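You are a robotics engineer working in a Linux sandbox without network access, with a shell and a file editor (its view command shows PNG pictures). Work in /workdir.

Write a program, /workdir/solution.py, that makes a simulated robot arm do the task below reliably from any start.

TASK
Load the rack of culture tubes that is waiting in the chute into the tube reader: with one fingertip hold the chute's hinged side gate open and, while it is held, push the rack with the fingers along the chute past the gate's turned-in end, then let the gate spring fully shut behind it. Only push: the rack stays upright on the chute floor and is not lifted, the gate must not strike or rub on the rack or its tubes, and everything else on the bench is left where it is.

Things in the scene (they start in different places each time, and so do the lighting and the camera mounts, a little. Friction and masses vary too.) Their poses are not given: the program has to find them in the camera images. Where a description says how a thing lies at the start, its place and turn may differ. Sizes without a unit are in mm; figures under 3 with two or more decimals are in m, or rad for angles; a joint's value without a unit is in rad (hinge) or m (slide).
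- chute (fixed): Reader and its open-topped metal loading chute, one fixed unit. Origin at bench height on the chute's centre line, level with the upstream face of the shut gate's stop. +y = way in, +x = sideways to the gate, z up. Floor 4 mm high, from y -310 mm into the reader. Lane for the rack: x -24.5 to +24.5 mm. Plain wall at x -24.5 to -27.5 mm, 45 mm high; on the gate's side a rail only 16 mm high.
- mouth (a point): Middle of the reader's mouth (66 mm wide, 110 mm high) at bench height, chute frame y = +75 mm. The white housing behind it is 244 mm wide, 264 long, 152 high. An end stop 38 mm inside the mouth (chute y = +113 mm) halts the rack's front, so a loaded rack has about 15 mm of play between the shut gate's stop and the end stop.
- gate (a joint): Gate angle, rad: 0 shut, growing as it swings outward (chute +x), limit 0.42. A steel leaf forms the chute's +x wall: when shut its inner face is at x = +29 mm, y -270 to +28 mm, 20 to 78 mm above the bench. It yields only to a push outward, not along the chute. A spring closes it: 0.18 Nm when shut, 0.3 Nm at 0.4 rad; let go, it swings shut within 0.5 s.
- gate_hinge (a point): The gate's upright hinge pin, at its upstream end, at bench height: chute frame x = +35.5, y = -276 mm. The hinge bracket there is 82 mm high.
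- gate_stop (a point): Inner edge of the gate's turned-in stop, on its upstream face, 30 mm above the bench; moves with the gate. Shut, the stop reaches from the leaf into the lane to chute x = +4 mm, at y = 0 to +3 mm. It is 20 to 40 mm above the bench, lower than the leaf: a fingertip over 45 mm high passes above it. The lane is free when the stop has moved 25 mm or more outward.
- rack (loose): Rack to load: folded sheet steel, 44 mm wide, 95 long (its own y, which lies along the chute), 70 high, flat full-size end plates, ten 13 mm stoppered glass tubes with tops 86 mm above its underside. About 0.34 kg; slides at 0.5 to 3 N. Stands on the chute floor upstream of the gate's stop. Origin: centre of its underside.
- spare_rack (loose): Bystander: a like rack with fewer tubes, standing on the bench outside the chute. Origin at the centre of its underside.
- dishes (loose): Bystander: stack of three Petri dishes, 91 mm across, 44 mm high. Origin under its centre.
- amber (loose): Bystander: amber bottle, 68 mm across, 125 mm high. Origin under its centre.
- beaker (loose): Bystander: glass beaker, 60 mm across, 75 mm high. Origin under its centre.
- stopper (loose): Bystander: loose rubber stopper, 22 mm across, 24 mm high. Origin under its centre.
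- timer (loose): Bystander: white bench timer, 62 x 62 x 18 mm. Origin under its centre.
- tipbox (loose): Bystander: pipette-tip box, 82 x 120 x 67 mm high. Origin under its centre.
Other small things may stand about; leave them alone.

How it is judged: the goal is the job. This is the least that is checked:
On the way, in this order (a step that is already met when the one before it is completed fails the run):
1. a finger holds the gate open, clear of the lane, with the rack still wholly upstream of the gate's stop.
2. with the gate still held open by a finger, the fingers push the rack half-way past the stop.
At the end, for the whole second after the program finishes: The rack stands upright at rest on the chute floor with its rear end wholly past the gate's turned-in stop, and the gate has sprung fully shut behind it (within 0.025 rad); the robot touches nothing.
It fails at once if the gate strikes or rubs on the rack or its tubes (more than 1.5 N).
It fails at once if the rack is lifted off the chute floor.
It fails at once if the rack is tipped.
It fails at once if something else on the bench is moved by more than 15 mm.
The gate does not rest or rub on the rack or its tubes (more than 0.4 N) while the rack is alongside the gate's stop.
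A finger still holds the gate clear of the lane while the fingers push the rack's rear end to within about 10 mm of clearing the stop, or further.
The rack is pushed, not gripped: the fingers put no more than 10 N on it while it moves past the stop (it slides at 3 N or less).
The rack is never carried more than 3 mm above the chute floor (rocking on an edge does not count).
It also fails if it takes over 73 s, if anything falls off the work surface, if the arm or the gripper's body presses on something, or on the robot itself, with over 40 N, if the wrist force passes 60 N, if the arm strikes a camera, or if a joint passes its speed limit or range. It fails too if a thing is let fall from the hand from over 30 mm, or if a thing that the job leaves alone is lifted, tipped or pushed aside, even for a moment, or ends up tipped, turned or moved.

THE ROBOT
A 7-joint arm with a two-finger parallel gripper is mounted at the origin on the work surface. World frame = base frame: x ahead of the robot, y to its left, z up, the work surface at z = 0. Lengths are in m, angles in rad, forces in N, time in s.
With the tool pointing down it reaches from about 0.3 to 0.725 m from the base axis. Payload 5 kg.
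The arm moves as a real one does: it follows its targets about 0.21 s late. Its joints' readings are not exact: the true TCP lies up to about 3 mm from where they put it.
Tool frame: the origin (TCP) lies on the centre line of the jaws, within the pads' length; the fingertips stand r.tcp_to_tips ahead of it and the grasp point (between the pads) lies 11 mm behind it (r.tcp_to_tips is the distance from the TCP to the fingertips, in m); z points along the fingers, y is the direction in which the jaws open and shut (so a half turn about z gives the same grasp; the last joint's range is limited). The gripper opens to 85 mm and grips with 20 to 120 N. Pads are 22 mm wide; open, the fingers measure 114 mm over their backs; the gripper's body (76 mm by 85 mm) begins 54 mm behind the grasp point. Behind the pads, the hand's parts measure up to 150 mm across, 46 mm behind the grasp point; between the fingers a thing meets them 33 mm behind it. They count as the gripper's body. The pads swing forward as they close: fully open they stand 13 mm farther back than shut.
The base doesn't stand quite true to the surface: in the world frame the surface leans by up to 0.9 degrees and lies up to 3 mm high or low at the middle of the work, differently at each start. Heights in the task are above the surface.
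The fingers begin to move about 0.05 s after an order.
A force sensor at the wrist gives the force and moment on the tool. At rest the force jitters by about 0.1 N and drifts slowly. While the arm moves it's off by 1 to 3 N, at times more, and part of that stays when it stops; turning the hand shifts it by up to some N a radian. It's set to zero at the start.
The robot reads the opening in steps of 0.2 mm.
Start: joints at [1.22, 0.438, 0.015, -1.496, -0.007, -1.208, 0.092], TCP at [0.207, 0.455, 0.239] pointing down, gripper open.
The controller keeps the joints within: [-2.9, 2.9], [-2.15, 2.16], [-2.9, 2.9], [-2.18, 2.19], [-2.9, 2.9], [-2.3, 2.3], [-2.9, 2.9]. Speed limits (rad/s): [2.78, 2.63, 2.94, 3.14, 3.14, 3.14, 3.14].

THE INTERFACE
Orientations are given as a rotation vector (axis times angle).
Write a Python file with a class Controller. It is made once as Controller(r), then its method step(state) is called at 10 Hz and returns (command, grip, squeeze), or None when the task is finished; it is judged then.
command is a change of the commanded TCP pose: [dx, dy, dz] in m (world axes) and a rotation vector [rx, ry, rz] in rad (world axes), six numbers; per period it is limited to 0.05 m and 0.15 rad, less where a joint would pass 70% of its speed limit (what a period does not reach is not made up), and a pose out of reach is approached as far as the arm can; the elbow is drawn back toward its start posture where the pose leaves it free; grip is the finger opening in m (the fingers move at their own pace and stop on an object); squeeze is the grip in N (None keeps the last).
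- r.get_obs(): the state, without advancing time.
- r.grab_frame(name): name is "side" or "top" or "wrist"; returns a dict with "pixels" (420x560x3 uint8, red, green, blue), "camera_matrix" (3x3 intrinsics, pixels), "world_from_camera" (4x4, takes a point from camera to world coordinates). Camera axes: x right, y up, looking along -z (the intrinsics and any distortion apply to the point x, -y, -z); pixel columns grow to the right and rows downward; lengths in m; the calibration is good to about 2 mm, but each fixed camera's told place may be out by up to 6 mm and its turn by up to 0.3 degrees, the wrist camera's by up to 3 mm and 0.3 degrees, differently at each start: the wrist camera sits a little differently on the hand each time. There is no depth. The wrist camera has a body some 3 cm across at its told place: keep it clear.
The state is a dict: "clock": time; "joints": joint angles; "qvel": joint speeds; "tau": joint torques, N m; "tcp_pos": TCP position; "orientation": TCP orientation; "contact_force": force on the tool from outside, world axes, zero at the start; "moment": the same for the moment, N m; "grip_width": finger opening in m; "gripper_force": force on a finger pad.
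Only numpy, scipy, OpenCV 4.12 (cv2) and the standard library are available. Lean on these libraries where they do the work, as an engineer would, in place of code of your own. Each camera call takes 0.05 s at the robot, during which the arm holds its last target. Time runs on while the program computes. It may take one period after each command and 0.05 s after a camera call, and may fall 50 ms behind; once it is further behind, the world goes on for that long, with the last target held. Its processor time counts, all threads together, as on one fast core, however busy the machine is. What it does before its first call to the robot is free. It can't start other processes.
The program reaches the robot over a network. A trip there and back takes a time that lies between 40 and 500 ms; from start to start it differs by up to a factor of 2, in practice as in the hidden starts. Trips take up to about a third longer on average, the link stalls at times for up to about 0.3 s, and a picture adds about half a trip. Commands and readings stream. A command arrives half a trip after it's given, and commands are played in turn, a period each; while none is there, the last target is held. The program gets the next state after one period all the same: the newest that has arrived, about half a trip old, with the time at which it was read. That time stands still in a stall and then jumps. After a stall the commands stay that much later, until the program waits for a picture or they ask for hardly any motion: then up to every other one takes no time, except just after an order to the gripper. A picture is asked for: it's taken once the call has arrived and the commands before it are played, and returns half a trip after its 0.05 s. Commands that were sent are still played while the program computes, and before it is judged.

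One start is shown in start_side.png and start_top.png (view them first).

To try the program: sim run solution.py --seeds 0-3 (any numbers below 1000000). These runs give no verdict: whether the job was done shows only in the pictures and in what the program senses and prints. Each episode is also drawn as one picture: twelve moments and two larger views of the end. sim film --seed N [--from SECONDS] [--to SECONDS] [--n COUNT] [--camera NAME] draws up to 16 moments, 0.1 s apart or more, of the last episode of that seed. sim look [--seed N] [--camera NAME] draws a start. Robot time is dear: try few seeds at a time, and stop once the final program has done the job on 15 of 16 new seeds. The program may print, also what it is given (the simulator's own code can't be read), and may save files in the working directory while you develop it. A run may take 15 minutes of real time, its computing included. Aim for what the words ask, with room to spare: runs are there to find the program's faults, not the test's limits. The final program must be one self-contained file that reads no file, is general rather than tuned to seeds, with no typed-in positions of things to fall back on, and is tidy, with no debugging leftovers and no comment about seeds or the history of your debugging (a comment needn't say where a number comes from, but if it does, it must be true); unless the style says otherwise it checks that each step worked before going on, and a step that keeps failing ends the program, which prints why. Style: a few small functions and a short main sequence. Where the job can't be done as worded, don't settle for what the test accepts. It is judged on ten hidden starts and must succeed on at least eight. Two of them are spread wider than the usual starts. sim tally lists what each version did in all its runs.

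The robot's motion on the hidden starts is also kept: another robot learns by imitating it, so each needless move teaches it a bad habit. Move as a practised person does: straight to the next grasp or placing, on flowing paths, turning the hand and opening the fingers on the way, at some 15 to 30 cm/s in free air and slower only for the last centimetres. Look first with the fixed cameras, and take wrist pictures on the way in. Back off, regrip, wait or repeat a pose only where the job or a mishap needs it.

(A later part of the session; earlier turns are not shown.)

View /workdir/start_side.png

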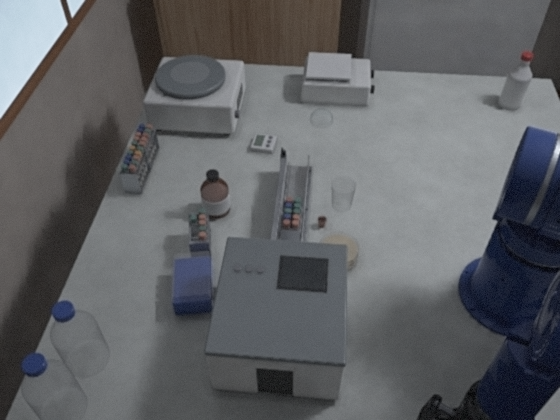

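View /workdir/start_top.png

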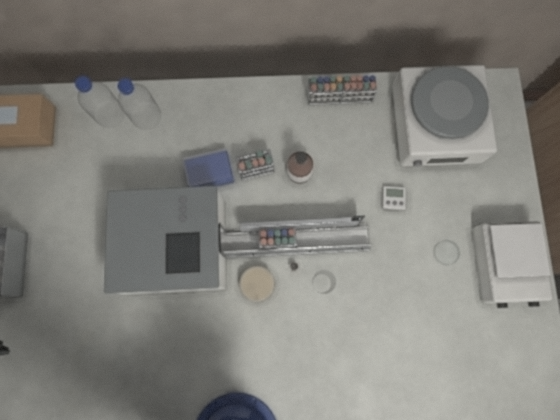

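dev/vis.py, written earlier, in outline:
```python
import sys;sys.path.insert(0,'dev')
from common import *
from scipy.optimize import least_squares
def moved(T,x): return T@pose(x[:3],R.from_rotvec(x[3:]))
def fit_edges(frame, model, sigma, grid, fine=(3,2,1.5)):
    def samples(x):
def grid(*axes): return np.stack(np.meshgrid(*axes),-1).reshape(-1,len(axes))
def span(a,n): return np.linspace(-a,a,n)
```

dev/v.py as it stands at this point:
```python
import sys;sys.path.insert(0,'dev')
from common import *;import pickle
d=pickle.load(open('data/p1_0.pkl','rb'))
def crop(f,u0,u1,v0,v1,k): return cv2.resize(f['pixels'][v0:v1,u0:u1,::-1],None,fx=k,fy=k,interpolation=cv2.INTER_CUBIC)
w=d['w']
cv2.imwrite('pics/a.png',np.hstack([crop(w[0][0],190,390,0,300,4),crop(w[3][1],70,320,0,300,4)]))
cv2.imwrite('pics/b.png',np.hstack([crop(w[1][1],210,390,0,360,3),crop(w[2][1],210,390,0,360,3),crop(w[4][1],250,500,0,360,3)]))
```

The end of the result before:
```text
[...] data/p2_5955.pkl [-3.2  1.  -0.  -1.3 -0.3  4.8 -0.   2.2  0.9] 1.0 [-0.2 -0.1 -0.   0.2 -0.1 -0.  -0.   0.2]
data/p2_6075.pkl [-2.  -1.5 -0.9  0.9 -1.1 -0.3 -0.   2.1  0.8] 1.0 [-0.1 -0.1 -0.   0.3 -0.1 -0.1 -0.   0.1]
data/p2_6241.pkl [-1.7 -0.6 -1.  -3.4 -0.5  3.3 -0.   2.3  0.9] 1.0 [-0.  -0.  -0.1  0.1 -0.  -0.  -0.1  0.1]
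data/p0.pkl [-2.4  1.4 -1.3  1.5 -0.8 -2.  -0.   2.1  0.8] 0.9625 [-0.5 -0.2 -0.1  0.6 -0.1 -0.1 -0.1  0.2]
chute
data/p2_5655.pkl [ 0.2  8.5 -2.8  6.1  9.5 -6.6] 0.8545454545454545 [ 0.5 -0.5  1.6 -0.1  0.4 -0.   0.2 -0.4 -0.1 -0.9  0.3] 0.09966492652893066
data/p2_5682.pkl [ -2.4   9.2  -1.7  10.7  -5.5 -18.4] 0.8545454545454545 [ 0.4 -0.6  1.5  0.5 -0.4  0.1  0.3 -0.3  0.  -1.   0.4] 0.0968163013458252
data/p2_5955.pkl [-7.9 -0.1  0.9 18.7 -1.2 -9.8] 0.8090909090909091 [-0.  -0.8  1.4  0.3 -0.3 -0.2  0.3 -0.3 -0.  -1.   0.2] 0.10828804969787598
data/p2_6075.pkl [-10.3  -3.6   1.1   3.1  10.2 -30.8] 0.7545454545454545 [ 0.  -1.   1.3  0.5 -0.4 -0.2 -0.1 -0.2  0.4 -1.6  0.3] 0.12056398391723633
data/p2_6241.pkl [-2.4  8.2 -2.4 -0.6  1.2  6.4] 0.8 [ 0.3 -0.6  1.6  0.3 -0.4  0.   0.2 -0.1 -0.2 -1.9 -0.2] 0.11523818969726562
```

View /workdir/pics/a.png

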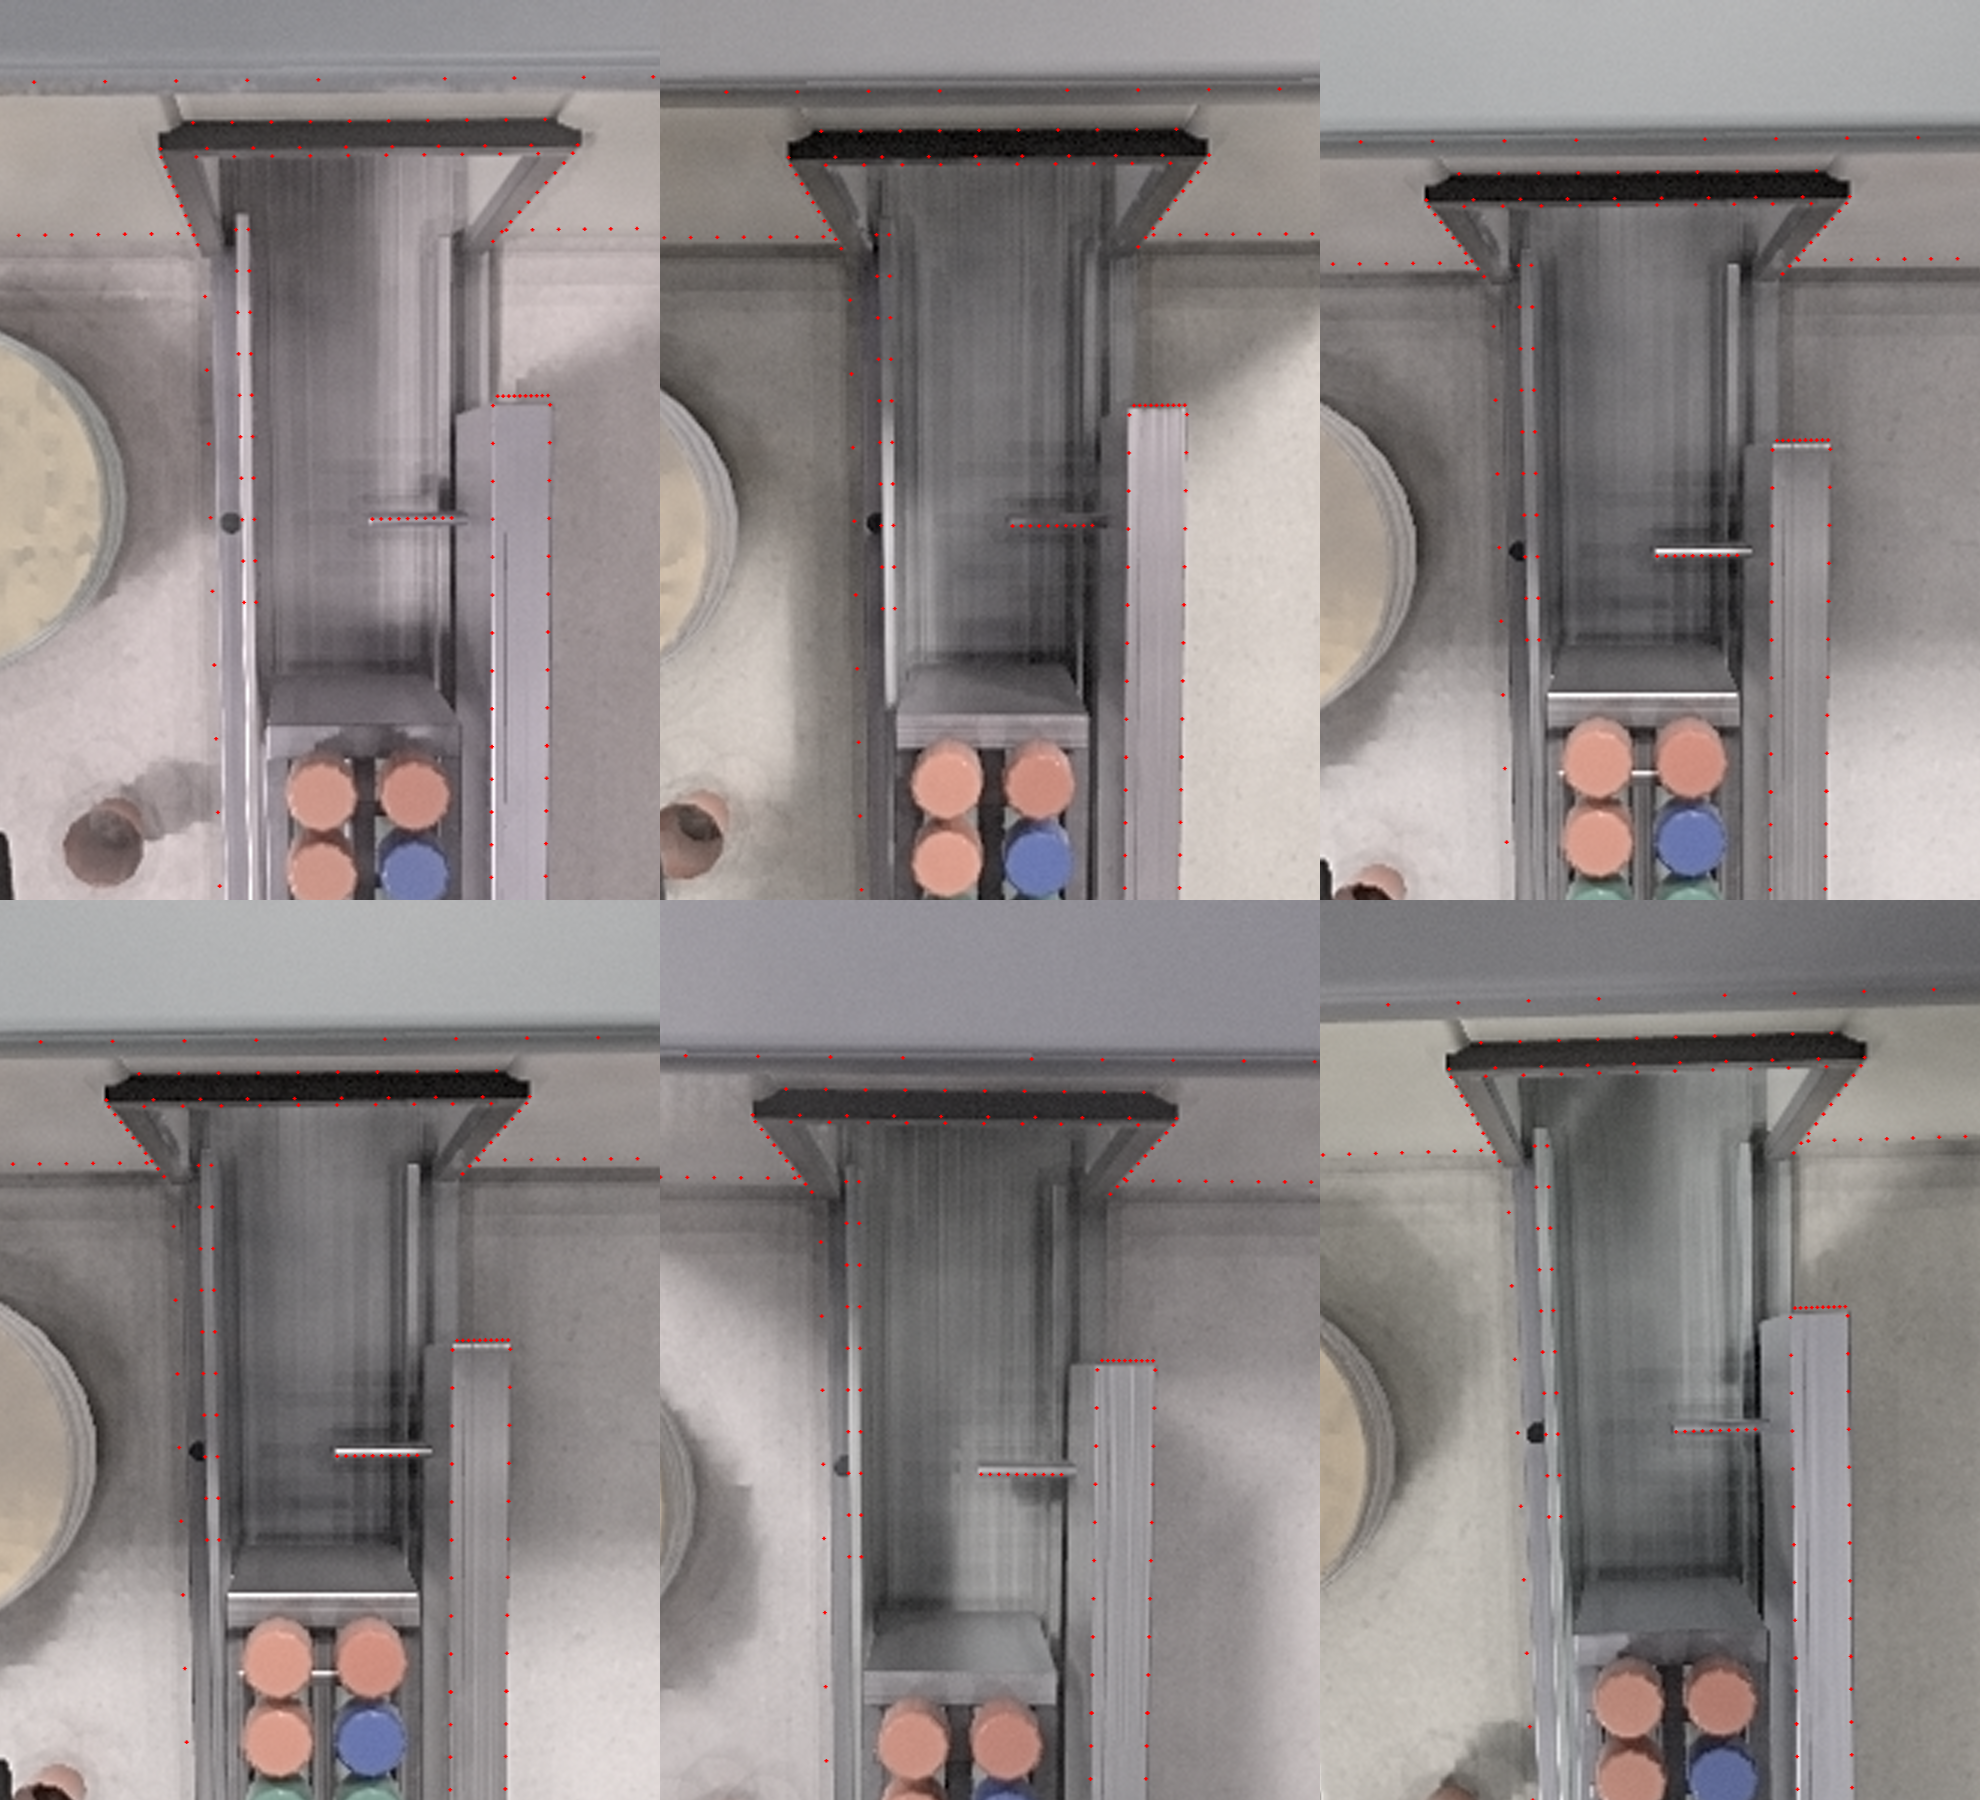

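```bash
cd /workdir; cat > dev/ba.py <<'E'
import sys;sys.path.insert(0,'dev')
from vis import *;import pickle,glob,time
np.set_printoptions(precision=2,suppress=True,linewidth=200)
G0=dict(bb=76,bf=71.5,bz=116,bw=38.5,fo=41.5,lid=72.5,base=75.5,floor=-35.5)
def chute(g):
    bb,bf,bz,bw,fo,lid,base,floor=g
    return np.array([[(-32,bb,bz),(32,bb,bz)],[(-38,bf,bz),(38,bf,bz)],
    [(-bw,bf,110),(-bw,bf,20)],[(bw,bf,110),(bw,bf,20)],
    [(fo,26,78),(fo,-50,78)],[(29,26,78),(29,-50,78)],[(30,28,78),(41,28,78)],
    [(5,0,40),(25,0,40)],[(5,3,40),(25,3,40)],[(-27.5,70,45),(-27.5,-20,45)],[(-24.5,70,45),(-24.5,-20,45)],
    [(-105,base,3),(-45,base,3)],[(45,base,3),(105,base,3)],
    [(fo,-50,78),(fo,-120,78)],[(29,-50,78),(29,-120,78)],
    [(-110,lid,145),(-10,lid,145)],[(10,lid,145),(110,lid,145)],[(floor,60,4),(floor,-130,4)],[(-27.5,-20,45),(-27.5,-120,45)]])/1e3
V=[]
for n in sorted(glob.glob('data/p2*')):
    d=pickle.load(open(n,'rb'));V.append([d['w'][0],d['C'],list(range(19))])
d=pickle.load(open('data/p1_0.pkl','rb'))
V.append([d['w'][0][0],d['C'],list(range(13))]);V.append([d['w'][3][1],d['C'],list(range(13))])
g=np.array(list(G0.values()),float);z=[0]
along=np.linspace(.05,.95,10)[:,None]
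def S(f,C,g,idx):
    e=apply(C,chute(g)[idx]);return project(f,e[:,:1]+along*(e[:,1:]-e[:,:1]))
for it in range(3):
    obs=[]
    for v in V:
        f,C,idx=v
        x,q,res,w=fit_edges(f,lambda x:apply(moved(C,x),chute(g)[idx]),[.02,.02,.006,.01,.01,.05],grid(span(.018,19),span(.018,19),span(.004,3),z,z,span(.04,7)))
        C=v[1]=moved(C,x);p=S(f,C,g,idx);dd=p[:,-1:]-p[:,:1];n=dd[...,::-1]*[1,-1]/np.linalg.norm(dd,axis=2,keepdims=True)
        obs.append((p+res[...,None]*n,n,w))
        if it==2:print(round(q,2),np.median(res,1),R.from_matrix(C[:3,:3]).as_euler('zyx',True),C[2,3]*1e3)
    def F(a):
        return np.concatenate([(w*((S(f,moved(C,a[8+6*i:14+6*i]/1e3),a[:8],idx)-t)*n).sum(2)).ravel()/.4 for i,((f,C,idx),(t,n,w)) in enumerate(zip(V,obs))]+[(a[:8]-list(G0.values()))/3])
    s=least_squares(F,np.r_[g,np.zeros(6*len(V))],loss='soft_l1');g=s.x[:8];print(dict(zip(G0,g.round(2))))
E
python3 dev/ba.py
```

```text
{'bb': np.float64(77.21), 'bf': np.float64(72.17), 'bz': np.float64(115.05), 'bw': np.float64(38.4), 'fo': np.float64(41.65), 'lid': np.float64(73.09), 'base': np.float64(76.63), 'floor': np.float64(-36.07)}
{'bb': np.float64(77.34), 'bf': np.float64(72.29), 'bz': np.float64(114.86), 'bw': np.float64(38.46), 'fo': np.float64(41.67), 'lid': np.float64(73.2), 'base': np.float64(76.8), 'floor': np.float64(-36.12)}
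0.89 [-0.06 -0.02  0.09 -0.05 -0.54 -0.4  -0.55 -0.57 -0.07 -0.01  0.01  0.53  1.25  0.08  0.32  0.03 -0.06  0.69 -0.2 ] [-9.53  0.29  0.54] -0.7823167071357592
0.91 [ 0.02 -0.04 -0.19  0.14  0.15 -0.1  -0.07  0.98  0.34  0.06 -0.21  0.04 -0.16  0.2  -0.02 -0.16 -0.01  0.1   0.56] [ 2.04 -0.32  0.42] -4.960801525354574
0.89 [-0.06 -0.1  -0.29  0.04  0.14 -0.02  0.15  1.15 -0.48  0.06 -0.07 -0.06 -0.08  0.29 -0.15 -0.13  0.18 -0.05 -0.6 ] [-9.42  0.33  0.8 ] -2.6961441717269605
0.94 [ 0.05 -0.13  0.2   0.03 -0.12 -0.14 -0.27  0.76 -0.7  -0.05 -0.31  0.06 -0.09 -0.28  0.26  0.15  0.03 -0.04  0.6 ] [10.4   1.12 -0.05] -1.9629218264162642
0.95 [-0.06  0.12  0.12  0.06 -0.08 -0.07 -0.59  0.78 -0.1   0.03 -0.06  0.   -0.13  0.16 -0.08 -0.09  0.1  -0.01 -0.22] [6.41 0.21 0.51] -2.6007457352557286
0.92 [-0.06  0.    0.04 -0.02  0.04 -0.05  0.    0.74 -0.97  0.03 -0.04 -0.01  0.07] [-10.97   0.1    1.03] 2.5624949817136935
0.93 [ 0.05 -0.09  0.01  0.06 -0.4   0.4  -0.08  1.1  -0.79  0.2  -0.53 -0.05 -0.05] [-11.04   0.35   0.85] 2.719965191878148
{'bb': np.float64(77.39), 'bf': np.float64(72.33), 'bz': np.float64(114.88), 'bw': np.float64(38.47), 'fo': np.float64(41.67), 'lid': np.float64(73.25), 'base': np.float64(76.83), 'floor': np.float64(-36.09)}
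```

```bash
cd /workdir; cat > solution.py <<'E'
"""Load the tube rack into the reader.

The shut fingers go down into the lane behind the rack and then spread across it: the back of one
holds the gate open while the other, on the lane's centre line, pushes the rack's end plate.
Geometry is in the chute's frame (x to the gate, y into the reader, z up), in m and rad.
"""
import cv2
import numpy as np
from scipy.optimize import least_squares
from scipy.spatial.transform import Rotation

# Chute and rack
HINGE = np.array([0.0355, -0.276, 0.0])
LEAF_X = 0.029
LID_Z, LID_MIDDLE = 0.152, np.array([0.0, 0.207, 0.0])
STOPPER_Z, STOPPER_RADIUS = 0.088, 0.0072
STOPPERS = [(x, 0.0123 + 0.0176 * row) for x in (-0.0101, 0.0101) for row in range(5)]  # from rear end

# Hand. It leans back, so that only the fingertip meets the rack and the camera clears the reader.
HAND_TURN = Rotation.from_euler("x", 12, degrees=True) * Rotation.from_matrix([[0, 1, 0], [1, 0, 0], [0, 0, -1]])
FULL_OPENING, PAD_THICKNESS, PAD_HALF_WIDTH, FINGER_THICKNESS = 0.085, 0.0078, 0.011, 0.0145
SQUEEZE = 20.0

# Plan
LOOK_FROM = (-0.046, -0.025, 0.197)  # pushing fingertip, with the open fingers astride the lane
PUSH_Z = 0.053                       # above the gate's stop, yet too low to tip the rack
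ENTRY_GAP = 0.014                    # fingertip to rack on the way down
GATE_HELD, GATE_CLEAR, GATE_SHUT = 0.14, 0.11, 0.02
REAR_GOAL, REAR_PAST = 0.0115, 0.008  # the rack's rear end has play from y = 0.003 to 0.018
FORCE_LIMIT = 15.0
TRIES = 3


def outline(x0, x1, y0, y1, z):
    corners = [(x0, y0, z), (x1, y0, z), (x1, y1, z), (x0, y1, z)]
    return [(corners[i - 1], corners[i]) for i in range(4)]


# Visible edges as pairs of end points, written in mm
LID_EDGES = np.array(outline(-121, 121, 76, 338, 152) + outline(-84, 9.5, 118, 197, 152)) / 1000  # lid, screen
CHUTE_EDGES = np.array([
    [(-32, 77.3, 115), (32, 77.3, 115)], [(-38, 72.3, 115), (38, 72.3, 115)],            # bar over the mouth
    [(-38.5, 72.3, 110), (-38.5, 72.3, 20)], [(38.5, 72.3, 110), (38.5, 72.3, 20)],      # its posts
    [(-110, 73.2, 145), (-10, 73.2, 145)], [(10, 73.2, 145), (110, 73.2, 145)],          # lid's rim
    [(-105, 76.8, 3), (-45, 76.8, 3)], [(45, 76.8, 3), (105, 76.8, 3)],                  # housing's foot
    [(29, 26, 78), (29, -50, 78)], [(29, -50, 78), (29, -120, 78)],                      # leaf's top flange
    [(41.7, 26, 78), (41.7, -50, 78)], [(41.7, -50, 78), (41.7, -120, 78)], [(30, 28, 78), (41, 28, 78)],
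    [(-27.5, 70, 45), (-27.5, -20, 45)], [(-24.5, 70, 45), (-24.5, -20, 45)],            # plain wall's top
    [(-36, 60, 4), (-36, -130, 4)],                                                      # floor's rim
]) / 1000
PAD_EDGES = np.array([[(x, side * y, z) for x, y, z in edge] for side in (1, -1) for edge in (  # open; tool frame
    [(11, 43.7, -5), (11, 49.7, -5)], [(11, 50.5, -5), (11, 50.5, -14)],
    [(8, 42.7, -5), (-8, 42.7, -5)], [(-8.8, 42.7, -9), (-8.8, 42.7, -25)])]) / 1000


class Failure(Exception):
    """A step of the job did not work."""


def require(condition, why):
    if not condition:
        raise Failure(why)


# ---------------------------------------------------------------- geometry

def pose(position, rotvec=(0, 0, 0)):
    matrix = np.eye(4)
    matrix[:3, :3], matrix[:3, 3] = Rotation.from_rotvec(rotvec).as_matrix(), position
    return matrix


def apply(matrix, points):
    return np.asarray(points) @ matrix[:3, :3].T + matrix[:3, 3]


def project(frame, points):
    seen = apply(np.linalg.inv(frame["world_from_camera"]), points) * [1, -1, -1] @ frame["camera_matrix"].T
    return seen[..., :2] / seen[..., 2:]


def opening_for(angle, y):
    """Finger opening that holds the gate at `angle` while the pushing fingertip is at (0, y)."""
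    contact_y = y - 2 * PAD_HALF_WIDTH
    return LEAF_X + (contact_y - HINGE[1]) * np.tan(angle) - FINGER_THICKNESS - PAD_THICKNESS / 2


def pad_setback(opening):
    """How far the pads' swing on their links draws the fingertips back from where they are when shut."""
    link, shut_sine = 0.057, -0.102
    return link * (np.sqrt(1 - shut_sine ** 2) - np.sqrt(1 - (shut_sine + opening / (2 * link)) ** 2))


# ---------------------------------------------------------------- vision

def plane_view(frame, origin, xs, ys, z):
    """The picture resampled on a level grid of the frame `origin`; black where it is out of view."""
    grid = np.stack(np.meshgrid(xs, ys, [z]), -1)[:, :, 0]
    where = project(frame, apply(origin, grid)).astype(np.float32)
    return cv2.remap(frame["pixels"], where, None, cv2.INTER_LINEAR).astype(np.float32)


def fit_edges(frame, edges_at, spread, steps):
    """Fit the parameters of the world edges `edges_at(parameters)` to the picture's edges.

    Each parameter is searched over +-spread in its number of steps, then refined by least squares.
    Returns the parameters and the share of edge points that the picture confirms.
    """
    image = cv2.GaussianBlur(frame["pixels"] / np.float32(frame["pixels"].mean()), (0, 0), 0.8)
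    along, across = np.linspace(0.05, 0.95, 10)[:, None], np.arange(-70, 70.1, 0.5)
    spread, x = np.array(spread), np.zeros(len(spread))
    grid = np.stack(np.meshgrid(*[(np.arange(n) - n // 2) / max(n // 2, 1) for n in steps]), -1).reshape(-1, len(x))

    def points(parameters):
        edges = edges_at(parameters)
        return project(frame, edges[:, :1] + along * (edges[:, 1:] - edges[:, :1]))

    for search, reach in ((1.0, 3.0), (0.25, 2.5), (0.0, 2.0), (0.0, 1.5)):
        at = points(x)
        normal = (at[:, -1:] - at[:, :1])[..., ::-1] * [1, -1]
        normal /= np.linalg.norm(normal, axis=2, keepdims=True)
        slope = np.stack([((points(x + 1e-4 * unit) - at) * normal).sum(2).ravel() / 1e-4 for unit in np.eye(len(x))], 1)
        scan = (at[:, :, None] + across[:, None] * normal[:, :, None]).reshape(len(slope), -1, 2).astype(np.float32)
        profile = cv2.remap(image, scan, None, cv2.INTER_LINEAR, borderMode=cv2.BORDER_REPLICATE)
        contrast = np.linalg.norm(np.gradient(profile, 0.5, axis=1), axis=2)
        rows, change = np.arange(len(slope)), np.zeros(len(x))
        if search:
            trials = grid * spread * search
            score = cv2.GaussianBlur(contrast / (contrast + 0.15), (9, 1), 1.5)
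            columns = np.rint((trials @ slope.T - across[0]) / 0.5).astype(int).clip(0, len(across) - 1)
            change = trials[score[rows, columns].sum(1).argmax()]
        best = (contrast * (abs(across - (slope @ change)[:, None]) <= reach)).argmax(1).clip(1, len(across) - 2)
        before, peak, after = (contrast[rows, best + i] for i in (-1, 0, 1))
        is_edge = (peak >= before) & (peak >= after)
        found = across[best] + is_edge * 0.25 * (before - after) / np.minimum(before - 2 * peak + after, -1e-6)
        weight = 2 * is_edge * peak / (peak + 0.05)
        system = np.vstack([weight[:, None] * slope, np.diag(1 / spread)])
        wanted = np.r_[weight * found, -x / spread]
        change = least_squares(lambda c: system @ c - wanted, change, lambda c: system.copy(), loss="soft_l1", x_scale=spread).x
        x = x + change
    return x, np.mean((abs(found - slope @ change) < 1) & (weight > 0.5))


def fit_pose(frame, guess, edges, spread, steps):
    x, support = fit_edges(frame, lambda x: apply(guess @ pose(x[:3], x[3:]), edges), spread, steps)
    return guess @ pose(x[:3], x[3:]), support


def edge_directions(grey, faint):
    """Two-channel image of edge direction, indifferent to which side is the brighter."""
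    grey = cv2.GaussianBlur(grey, (0, 0), 1.0)
    gradient = cv2.Sobel(grey, cv2.CV_32F, 1, 0) + 1j * cv2.Sobel(grey, cv2.CV_32F, 0, 1)
    doubled = gradient ** 2 / (abs(gradient) ** 2 + faint ** 2)
    return np.dstack([doubled.real, doubled.imag]).astype(np.float32)


def find_reader(frame):
    """Rough chute pose from the reader's lid and screen in the top picture, and its support."""
    cell, half = 0.006, 33
    xs, ys = np.arange(0.1, 0.95, cell), np.arange(-0.45, 0.7, cell)
    scene = edge_directions(np.log(plane_view(frame, np.eye(4), xs, ys, LID_Z).mean(2) + 10), 0.3)
    matches = []
    for yaw in np.radians(np.arange(-60, 61, 4)):
        turned = pose((0, 0, 0), (0, 0, yaw)) @ pose(-LID_MIDDLE)
        lid = np.zeros((2 * half + 1, 2 * half + 1), np.uint8)
        corners = apply(turned, LID_EDGES[:, 0])[:, :2] / cell + half
        cv2.fillPoly(lid, list(np.rint(corners * 16).astype(np.int32).reshape(2, 4, 2)), 120, cv2.LINE_AA, 4)
        fit = cv2.matchTemplate(scene, edge_directions(lid.astype(np.float32), 100), cv2.TM_CCORR)
        _, score, _, (column, row) = cv2.minMaxLoc(fit)
        matches.append((score, pose((xs[column + half], ys[row + half], 0)) @ turned))
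    guess = max(matches, key=lambda match: match[0])[1]
    return fit_pose(frame, guess, LID_EDGES, [0.015, 0.01, 0.005, 0.002, 0.002, 0.05], [11, 7, 1, 1, 1, 9])


def find_chute(frame, guess):
    return fit_pose(frame, guess, CHUTE_EDGES, [0.022, 0.022, 0.005, 0.008, 0.008, 0.024], [23, 23, 3, 1, 1, 5])


def find_mount_error(frame, tool):
    """Correction to the wrist camera's told pose, from where it sees the open pads, and its support."""
    seen, support = fit_pose(frame, tool, PAD_EDGES, [0.006, 0.006, 0.006, 0.002, 0.002, 0.005], [13, 13, 7, 1, 1, 1])
    camera = frame["world_from_camera"]
    return np.linalg.inv(camera) @ tool @ np.linalg.inv(seen) @ camera, support


def find_rack(frame, chute):
    """y of the rack's rear end from its coloured stoppers, and the share of them that was confirmed."""
    cell = 0.0005
    xs, ys = np.arange(-0.023, 0.023, cell), np.arange(-0.3, 0.13, cell)
    lane = plane_view(frame, chute, xs, ys, STOPPER_Z)
    in_view = (lane.max(2) > 0) & (ys[:, None] < 0.066)
    require(in_view.any(), "the lane is not in the wrist picture")
    colour = np.ptp(lane, axis=2) / (lane.max(2) + 30)
    evidence = (np.clip((colour - 0.17) / 0.06, -1, 1) * in_view).astype(np.float32)
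    across, along = np.meshgrid(np.arange(-0.019, 0.019, cell), np.arange(0, 0.095, cell))
    discs = np.any([np.hypot(across - x, along - y) < STOPPER_RADIUS for x, y in STOPPERS], 0).astype(np.float32)
    _, score, _, (column, row) = cv2.minMaxLoc(cv2.matchTemplate(evidence, discs, cv2.TM_CCORR))
    visible = (discs * in_view[row:row + discs.shape[0], column:column + discs.shape[1]]).sum()
    return ys[row], score / max(visible, 0.3 * discs.sum())


def find_gate(frame, chute, expected, y_from, y_to):
    """Gate angle from the stretch y_from..y_to of the leaf's top flange, and its support."""
    flange = np.array([[(x, y_from, 0.078), (x, y_to, 0.078)] for x in (LEAF_X, 0.0417)]) - HINGE
    x, support = fit_edges(frame, lambda x: apply(chute @ pose(HINGE, (0, 0, -expected - x[0])), flange), [0.08], [161])
    return expected + x[0], support


# ---------------------------------------------------------------- control

class Controller:
    def __init__(self, r):
        self.robot = r
        self.state = self.target = self.chute = self.mount_error = None
        self.opening = FULL_OPENING
        self.commands = self.load_rack()

    def step(self, state):
        self.state = state
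        try:
            return next(self.commands, None)
        except Failure as why:
            print("Stopped:", why)
            return None

    def load_rack(self):
        self.survey()
        yield from self.move([LOOK_FROM], FULL_OPENING, speed=0.21)
        behind = self.locate() - ENTRY_GAP
        yield from self.move([(0, behind - 0.008, 0.16), (0, behind, PUSH_Z)], 0.0, speed=0.12, fingers_first=True)
        angle = yield from self.open_gate(behind)
        yield from self.push_rack(angle)
        yield from self.move([(0, REAR_GOAL - 0.008, PUSH_Z + 0.003)], 0.0, speed=0.03)  # lets the gate shut
        yield from self.move([(0, -0.01, 0.14)], 0.0, speed=0.12)
        self.check_loaded()

    def survey(self):
        """Before moving: find the reader, and calibrate the wrist camera on the fingers."""
        self.target = pose(self.state["tcp_pos"], self.state["orientation"])
        self.chute = self.see("top", find_reader, "the reader")
        self.mount_error = self.see("wrist", lambda frame: find_mount_error(frame, self.target), "the fingers")

    def locate(self):
        """Fix the chute's pose from the wrist camera; returns y of the rack's rear end."""
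        def chute_and_rack(frame):
            chute, chute_support = find_chute(frame, self.chute)
            rear, rack_support = find_rack(frame, chute)
            return (chute, rear), min(chute_support, rack_support)
        self.chute, rear = self.see("wrist", chute_and_rack, "the chute and the rack")
        return rear

    def open_gate(self, y):
        """Spread the fingers until the gate is seen clear of the lane; returns the angle to command."""
        angle = GATE_HELD
        for _ in range(TRIES):
            yield from self.move([(0, y, PUSH_Z)], opening_for(angle, y), speed=0.025)
            seen = self.see("wrist", lambda frame: find_gate(frame, self.chute, GATE_HELD, y + 0.02, y + 0.09), "the open gate")
            if seen >= GATE_CLEAR:
                return angle
            angle += GATE_HELD - seen
        raise Failure("the gate does not open clear of the lane")

    def push_rack(self, angle):
        """Push, spreading the fingers to keep the gate's angle, until the rack is seen past the stop."""
        y = REAR_GOAL
        for _ in range(TRIES):
            yield from self.move([(0, y, PUSH_Z)], opening_for(angle, y), speed=0.05)
            rear = self.see("wrist", lambda frame: find_rack(frame, self.chute), "the pushed rack")
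            if rear >= REAR_PAST:
                return
            require(rear > -0.01, "the rack did not follow the finger")
            y += REAR_GOAL - rear
        raise Failure("the rack does not go past the gate's stop")

    def check_loaded(self):
        def gate_and_rack(frame):
            angle, gate_support = find_gate(frame, self.chute, 0.0, -0.03, 0.026)
            rear, rack_support = find_rack(frame, self.chute)
            return (angle, rear), min(gate_support, rack_support)
        angle, rear = self.see("wrist", gate_and_rack, "the shut gate and the loaded rack")
        require(angle < GATE_SHUT, f"the gate stays open by {angle:.3f} rad")
        require(rear > 0.003, "the rack is not past the gate's stop")
        print(f"Loaded: rack's rear end at y = {rear * 1000:.1f} mm, gate at {angle:.3f} rad")

    def see(self, camera, find, what):
        """The result of `find` on a fresh picture, taken again if the picture does not support it."""
        for _ in range(TRIES):
            frame = dict(self.robot.grab_frame(camera))
            if camera == "wrist" and self.mount_error is not None:
                frame["world_from_camera"] = frame["world_from_camera"] @ self.mount_error
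            result, support = find(frame)
            if support >= 0.45:
                return result
        raise Failure(f"cannot make out {what}")

    def move(self, path, opening, speed, fingers_first=False):
        """Ease the pushing fingertip's front edge along a Bezier curve with the control points `path`.

        `speed` is the mean speed. The hand turns and the fingers go to `opening` on the way.
        """
        tip = (PAD_HALF_WIDTH, -(opening + PAD_THICKNESS) / 2, self.robot.tcp_to_tips - pad_setback(opening))
        goals = [self.chute @ pose(point, HAND_TURN.as_rotvec()) @ pose(-np.array(tip)) for point in path]
        controls = np.array([goal[:3, 3] for goal in [self.target] + goals])
        turn = Rotation.from_matrix(goals[-1][:3, :3] @ self.target[:3, :3].T).as_rotvec()
        periods = max(5, round(10 * np.linalg.norm(np.diff(controls, axis=0), axis=1).sum() / speed))
        force_before, place, done = self.state["contact_force"], controls[0], 0.0
        for t in np.arange(1, periods + 1) / periods:
            share = t * t * (3 - 2 * t)
            curve = controls
            while len(curve) > 1:
                curve = curve[:-1] + share * np.diff(curve, axis=0)
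            grip = opening if fingers_first else self.opening + share * (opening - self.opening)
            yield np.r_[curve[0] - place, (share - done) * turn], grip, SQUEEZE
            place, done = curve[0], share
            require(np.linalg.norm(self.state["contact_force"] - force_before) < FORCE_LIMIT, "the hand is blocked")
        self.target, self.opening = goals[-1], opening
E
cat > dev/wrap_tail.py <<'E'

import pickle,time
_C=Controller
class Controller(_C):
    def __init__(s,r):
        super().__init__(r);s.log=[];s.seen=[];s.mv=0
    def move(s,*a,**k):
        s.mv+=1
        yield from super().move(*a,**k)
    def see(s,camera,find,what):
        def f(frame):
            t=time.process_time();res,sup=find(frame)
            print(f'{s.state["clock"]:.1f}',what,'sup %.2f cpu %.2f'%(sup,time.process_time()-t),np.round(res,4) if np.isscalar(res) else (np.round(res[1],4) if isinstance(res,tuple) else ''))
            s.seen.append((what,frame,res,sup,None if s.target is None else s.target.copy()));return res,sup
        return super().see(camera,f,what)
    def step(s,st):
        c=super().step(st);s.log.append((s.mv,st,c))
        if c is None:
            name='/workdir/data/r_%d.pkl'%(time.time()*1000%1e9)
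            pickle.dump(dict(log=s.log,seen=s.seen,chute=s.chute,mount=s.mount_error),open(name,'wb'));print(name)
        return c
E
cat > dev/off.py <<'E'
import sys;sys.path.insert(0,'.')
from solution import *;import pickle,glob,time
np.set_printoptions(precision=2,suppress=True,linewidth=200)
for n in sorted(glob.glob('data/p2*')):
    d=pickle.load(open(n,'rb'));st=d['st0']
    t=time.time();C0,s0=find_reader(d['top']);t1=time.time()
    M,s1=find_mount_error(d['start'],pose(st['tcp_pos'],st['orientation']));t2=time.time()
    for f in d['w']:f['world_from_camera']=f['world_from_camera']@M
    C,s2=find_chute(d['w'][0],C0);t3=time.time()
    D=np.linalg.inv(C0)@C
    print(np.array([s0,s1,s2]),M[:3,3]*1e3,D[:3,3]*1e3,Rotation.from_matrix(D[:3,:3]).as_rotvec(True),C[2,3]*1e3,find_rack(d['w'][0],C),find_rack(d['w'][1],C),find_gate(d['w'][0],C,0,-.03,.026),find_gate(d['w'][0],C,.14,-.1,-.03)[1],np.diff([t,t1,t2,t3]))
E
python3 dev/off.py | sed 's/np.float64//g'
```

```text
[0.74 1.   0.9 ] [-0.36 -0.2   1.99] [1.74 8.14 2.26] [0.43 0.42 0.61] 0.6060105176182615 ((-0.13849999999999985), np.float32(0.27155852)) ((-0.13799999999999985), np.float32(0.299492)) ((-0.001129543949995515), (1.0)) 0.35 [0.21 0.05 0.2 ]
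[0.97 0.94 0.97] [-0.5   1.13 -1.32] [-0.94  8.86 -1.56] [ 0.46 -0.32 -0.3 ] -6.062048212489818 ((-0.13549999999999984), np.float32(0.47470438)) ((-0.13549999999999984), np.float32(0.46726695)) ((0.00015255246200256186), (1.0)) 0.3 [0.21 0.03 0.21]
[0.89 1.   0.96] [-1.34  3.02  0.9 ] [ -6.4    6.83 -11.81] [0.71 0.37 0.19] -1.9197144974528508 ((-0.12249999999999983), np.float32(0.46996006)) ((-0.12249999999999983), np.float32(0.52775395)) ((-1.1145524783451885e-05), (0.95)) 0.3 [0.24 0.05 0.14]
[0.88 1.   0.95] [ 1.56  2.19 -0.2 ] [ 0.5  -1.38 -4.  ] [0.19 1.04 0.03] -2.0565066076985303 ((-0.13549999999999984), np.float32(0.41112718)) ((-0.13599999999999984), np.float32(0.19725764)) ((-0.020461877233238022), (0.75)) 0.1 [0.22 0.05 0.11]
[0.89 1.   0.95] [ 0.28  1.84 -0.59] [ 0.2  12.58 -9.2 ] [0.48 0.06 0.3 ] -3.073739730051073 ((-0.13699999999999984), np.float32(0.44164473)) ((-0.13749999999999984), np.float32(0.51467437)) ((-0.0001674127373141052), (1.0)) 0.35 [0.21 0.05 0.11]
```

```bash
cd /workdir; cat > dev/v.py <<'E'
import sys;sys.path.insert(0,'.')
from solution import *;import pickle,glob,time
ims=[];pr=[]
for n in sorted(glob.glob('data/p2*')):
    d=pickle.load(open(n,'rb'));st=d['st0']
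    C0,s0=find_reader(d['top']);M,s1=find_mount_error(d['start'],pose(st['tcp_pos'],st['orientation']))
    for f in d['w']:f['world_from_camera']=f['world_from_camera']@M
    C,s2=find_chute(d['w'][0],C0)
    xs,ys=np.arange(-0.03, 0.06, .0005), np.arange(-0.16, 0.04, .0005)
    lane=plane_view(d['w'][0],C,xs,ys,.088);col=np.ptp(lane, axis=2) / (lane.max(2) + 30)
    rear=find_rack(d['w'][0],C)[0]
    a=lane[:,:,::-1].astype(np.uint8).copy()
    for x,y in STOPPERS: cv2.circle(a,(int((x+.03)/.0005),int((y+rear+.16)/.0005)),14,(0,0,255),1)
    l2=plane_view(d['w'][0],C,xs,ys,.074)[:,:,::-1].astype(np.uint8).copy();r=int(round((rear+.095+.16)/.0005));l2[r,::4]=(0,0,255)
    ims.append(np.vstack([np.hstack([a,cv2.cvtColor((col*600).clip(0,255).astype(np.uint8),cv2.COLOR_GRAY2BGR)]),np.hstack([l2,plane_view(d['w'][1],C,xs,ys,.078)[:,:,::-1].astype(np.uint8)])]))
    print([round(float(col[int((y+rear+.16)/.0005),int((x+.03)/.0005)]),2) for x,y in STOPPERS])
cv2.imwrite('pics/a.png',np.hstack(ims))
E
python3 dev/v.py
```

View /workdir/pics/a.png

```text
[0.14, 0.13, 0.13, 0.28, 0.29, 0.31, 0.27, 0.13, 0.27, 0.3]
[0.17, 0.16, 0.16, 0.31, 0.31, 0.33, 0.32, 0.17, 0.33, 0.33]
[0.16, 0.17, 0.17, 0.31, 0.31, 0.33, 0.34, 0.17, 0.34, 0.33]
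[0.15, 0.14, 0.15, 0.3, 0.31, 0.31, 0.3, 0.15, 0.29, 0.31]
[0.16, 0.15, 0.16, 0.3, 0.3, 0.31, 0.3, 0.15, 0.31, 0.32]
```

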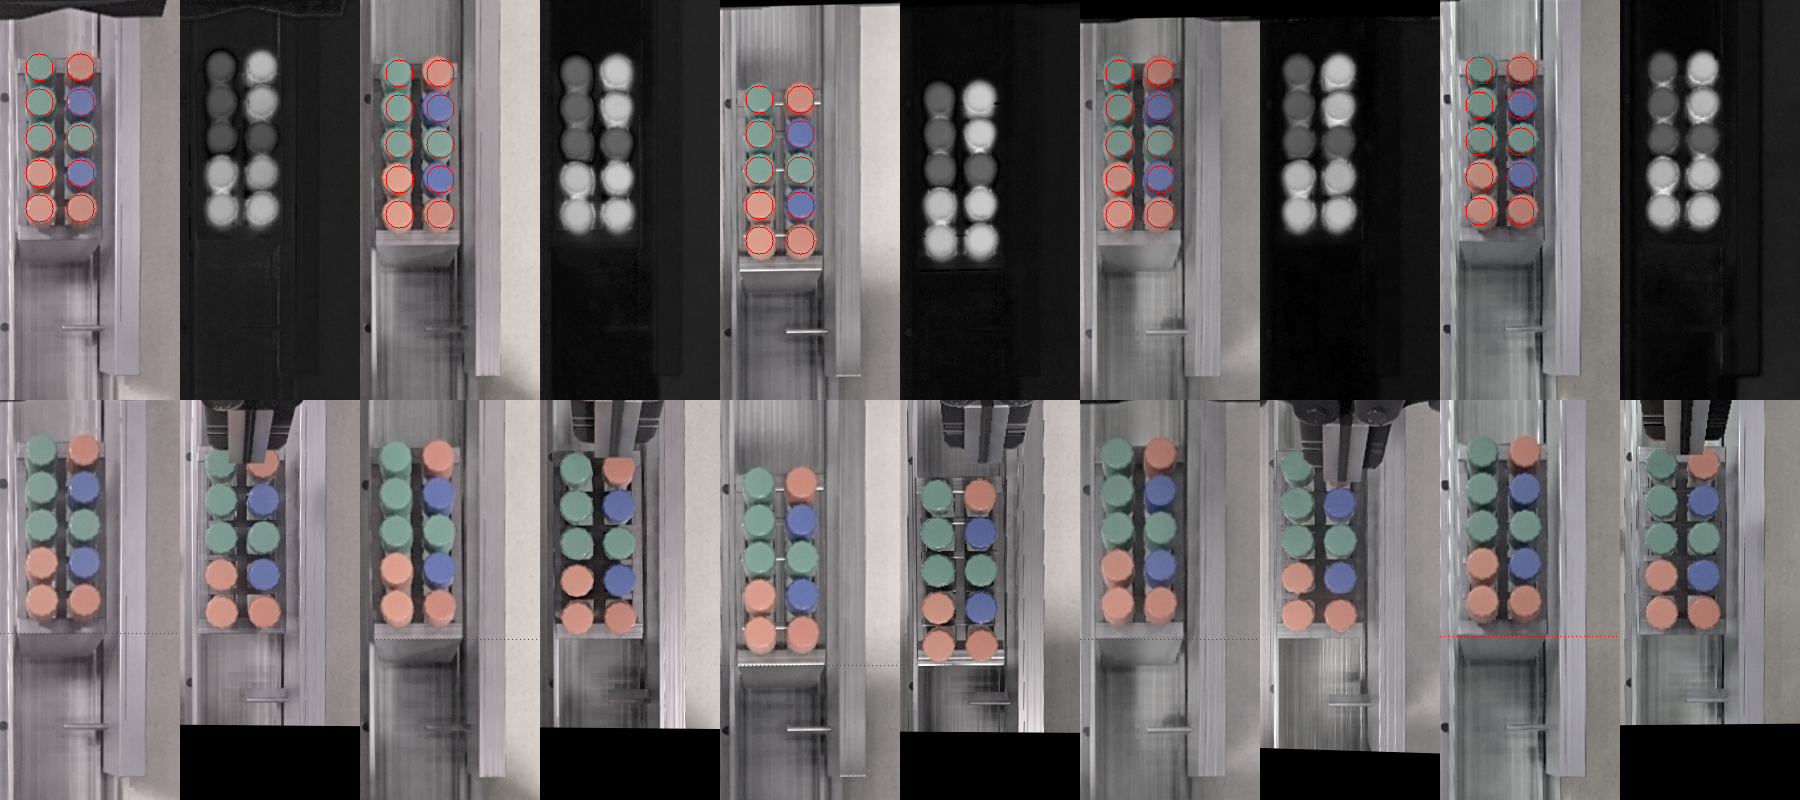

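```bash
cd /workdir; python3 - <<'E'
s=open('solution.py').read()
s=s.replace('''    colour = np.ptp(lane, axis=2) / (lane.max(2) + 30)
    evidence = (np.clip((colour - 0.17) / 0.06, -1, 1) * in_view).astype(np.float32)
''','''    steel = lane[in_view][::7] + 1
    lane /= np.median(steel / steel.mean(1, keepdims=True), axis=0)  # takes out the light's tint
    colour = np.ptp(lane, axis=2) / (lane.max(2) + 30)
    evidence = (np.clip((colour - 0.085) / 0.045, -1, 1) * in_view).astype(np.float32)
''')
s=s.replace('''of the leaf's top flange, and its support."""
    flange = np.array([[(x, y_from, 0.078), (x, y_to, 0.078)] for x in (LEAF_X, 0.0417)]) - HINGE
''','''of the leaf's long edges, and its support."""
    leaf = np.array([[(x, y_from, z), (x, y_to, z)] for x, z in ((LEAF_X, 0.02), (LEAF_X, 0.078), (0.0417, 0.078))]) - HINGE
''').replace("x[0])), flange)","x[0])), leaf)")
open('solution.py','w').write(s)
E
python3 dev/off.py | sed 's/np.float64//g'; cat solution.py dev/wrap_tail.py > dev/try.py; sim run dev/try.py --seeds 0
```

```text
[0.74 1.   0.9 ] [-0.36 -0.2   1.99] [1.74 8.14 2.26] [0.43 0.42 0.61] 0.6060105176182615 ((-0.13899999999999985), np.float32(0.9960704)) ((-0.13749999999999984), np.float32(0.9534512)) ((-0.0009166116354187812), (0.9)) 0.3 [0.18 0.04 0.15]
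[0.97 0.94 0.97] [-0.5   1.13 -1.32] [-0.94  8.86 -1.56] [ 0.46 -0.32 -0.3 ] -6.062048212489818 ((-0.13599999999999984), np.float32(0.9979523)) ((-0.13549999999999984), np.float32(0.9962828)) ((0.0002741528620483735), (0.9333333333333333)) 0.23333333333333334 [0.23 0.03 0.12]
[0.89 1.   0.96] [-1.34  3.02  0.9 ] [ -6.4    6.83 -11.81] [0.71 0.37 0.19] -1.9197144974528508 ((-0.12299999999999983), np.float32(0.995547)) ((-0.12249999999999983), np.float32(0.9984923)) ((0.00013897894325507552), (0.9333333333333333)) 0.36666666666666664 [0.21 0.04 0.13]
[0.88 1.   0.95] [ 1.56  2.19 -0.2 ] [ 0.5  -1.38 -4.  ] [0.19 1.04 0.03] -2.0565066076985303 ((-0.13649999999999984), np.float32(0.9878856)) ((-0.13599999999999984), np.float32(0.77360106)) ((7.322134065334815e-05), (0.9666666666666667)) 0.5 [0.22 0.04 0.14]
[0.89 1.   0.95] [ 0.28  1.84 -0.59] [ 0.2  12.58 -9.2 ] [0.48 0.06 0.3 ] -3.073739730051073 ((-0.13749999999999984), np.float32(0.965313)) ((-0.13749999999999984), np.float32(0.984418)) ((-0.00015624587786446038), (1.0)) 0.5 [0.16 0.03 0.1 ]
seed 0: ran (13.4 s)
  peaks (forces smoothed over 0.04 s; joint_speed as a share of its limit): {'wrist_N': 3.84, 'joint_speed': 0.35}
  printed:
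    0.0 the reader sup 0.99 cpu 0.20 
    0.0 the fingers sup 0.96 cpu 0.05 
    3.3 the chute and the rack sup 0.94 cpu 0.17 -0.114
    6.3 the open gate sup 0.80 cpu 0.02 0.1189
    9.4 the pushed rack sup 1.00 cpu 0.05 0.0105
    11.5 the shut gate and the loaded rack sup 0.87 cpu 0.07 0.0135
    Loaded: rack's rear end at y = 13.5 mm, gate at 0.000 rad
    /workdir/data/r_221698659.pkl
seed 0 drawn, picture: /workdir/pics/film_8_0.png
1 run
```

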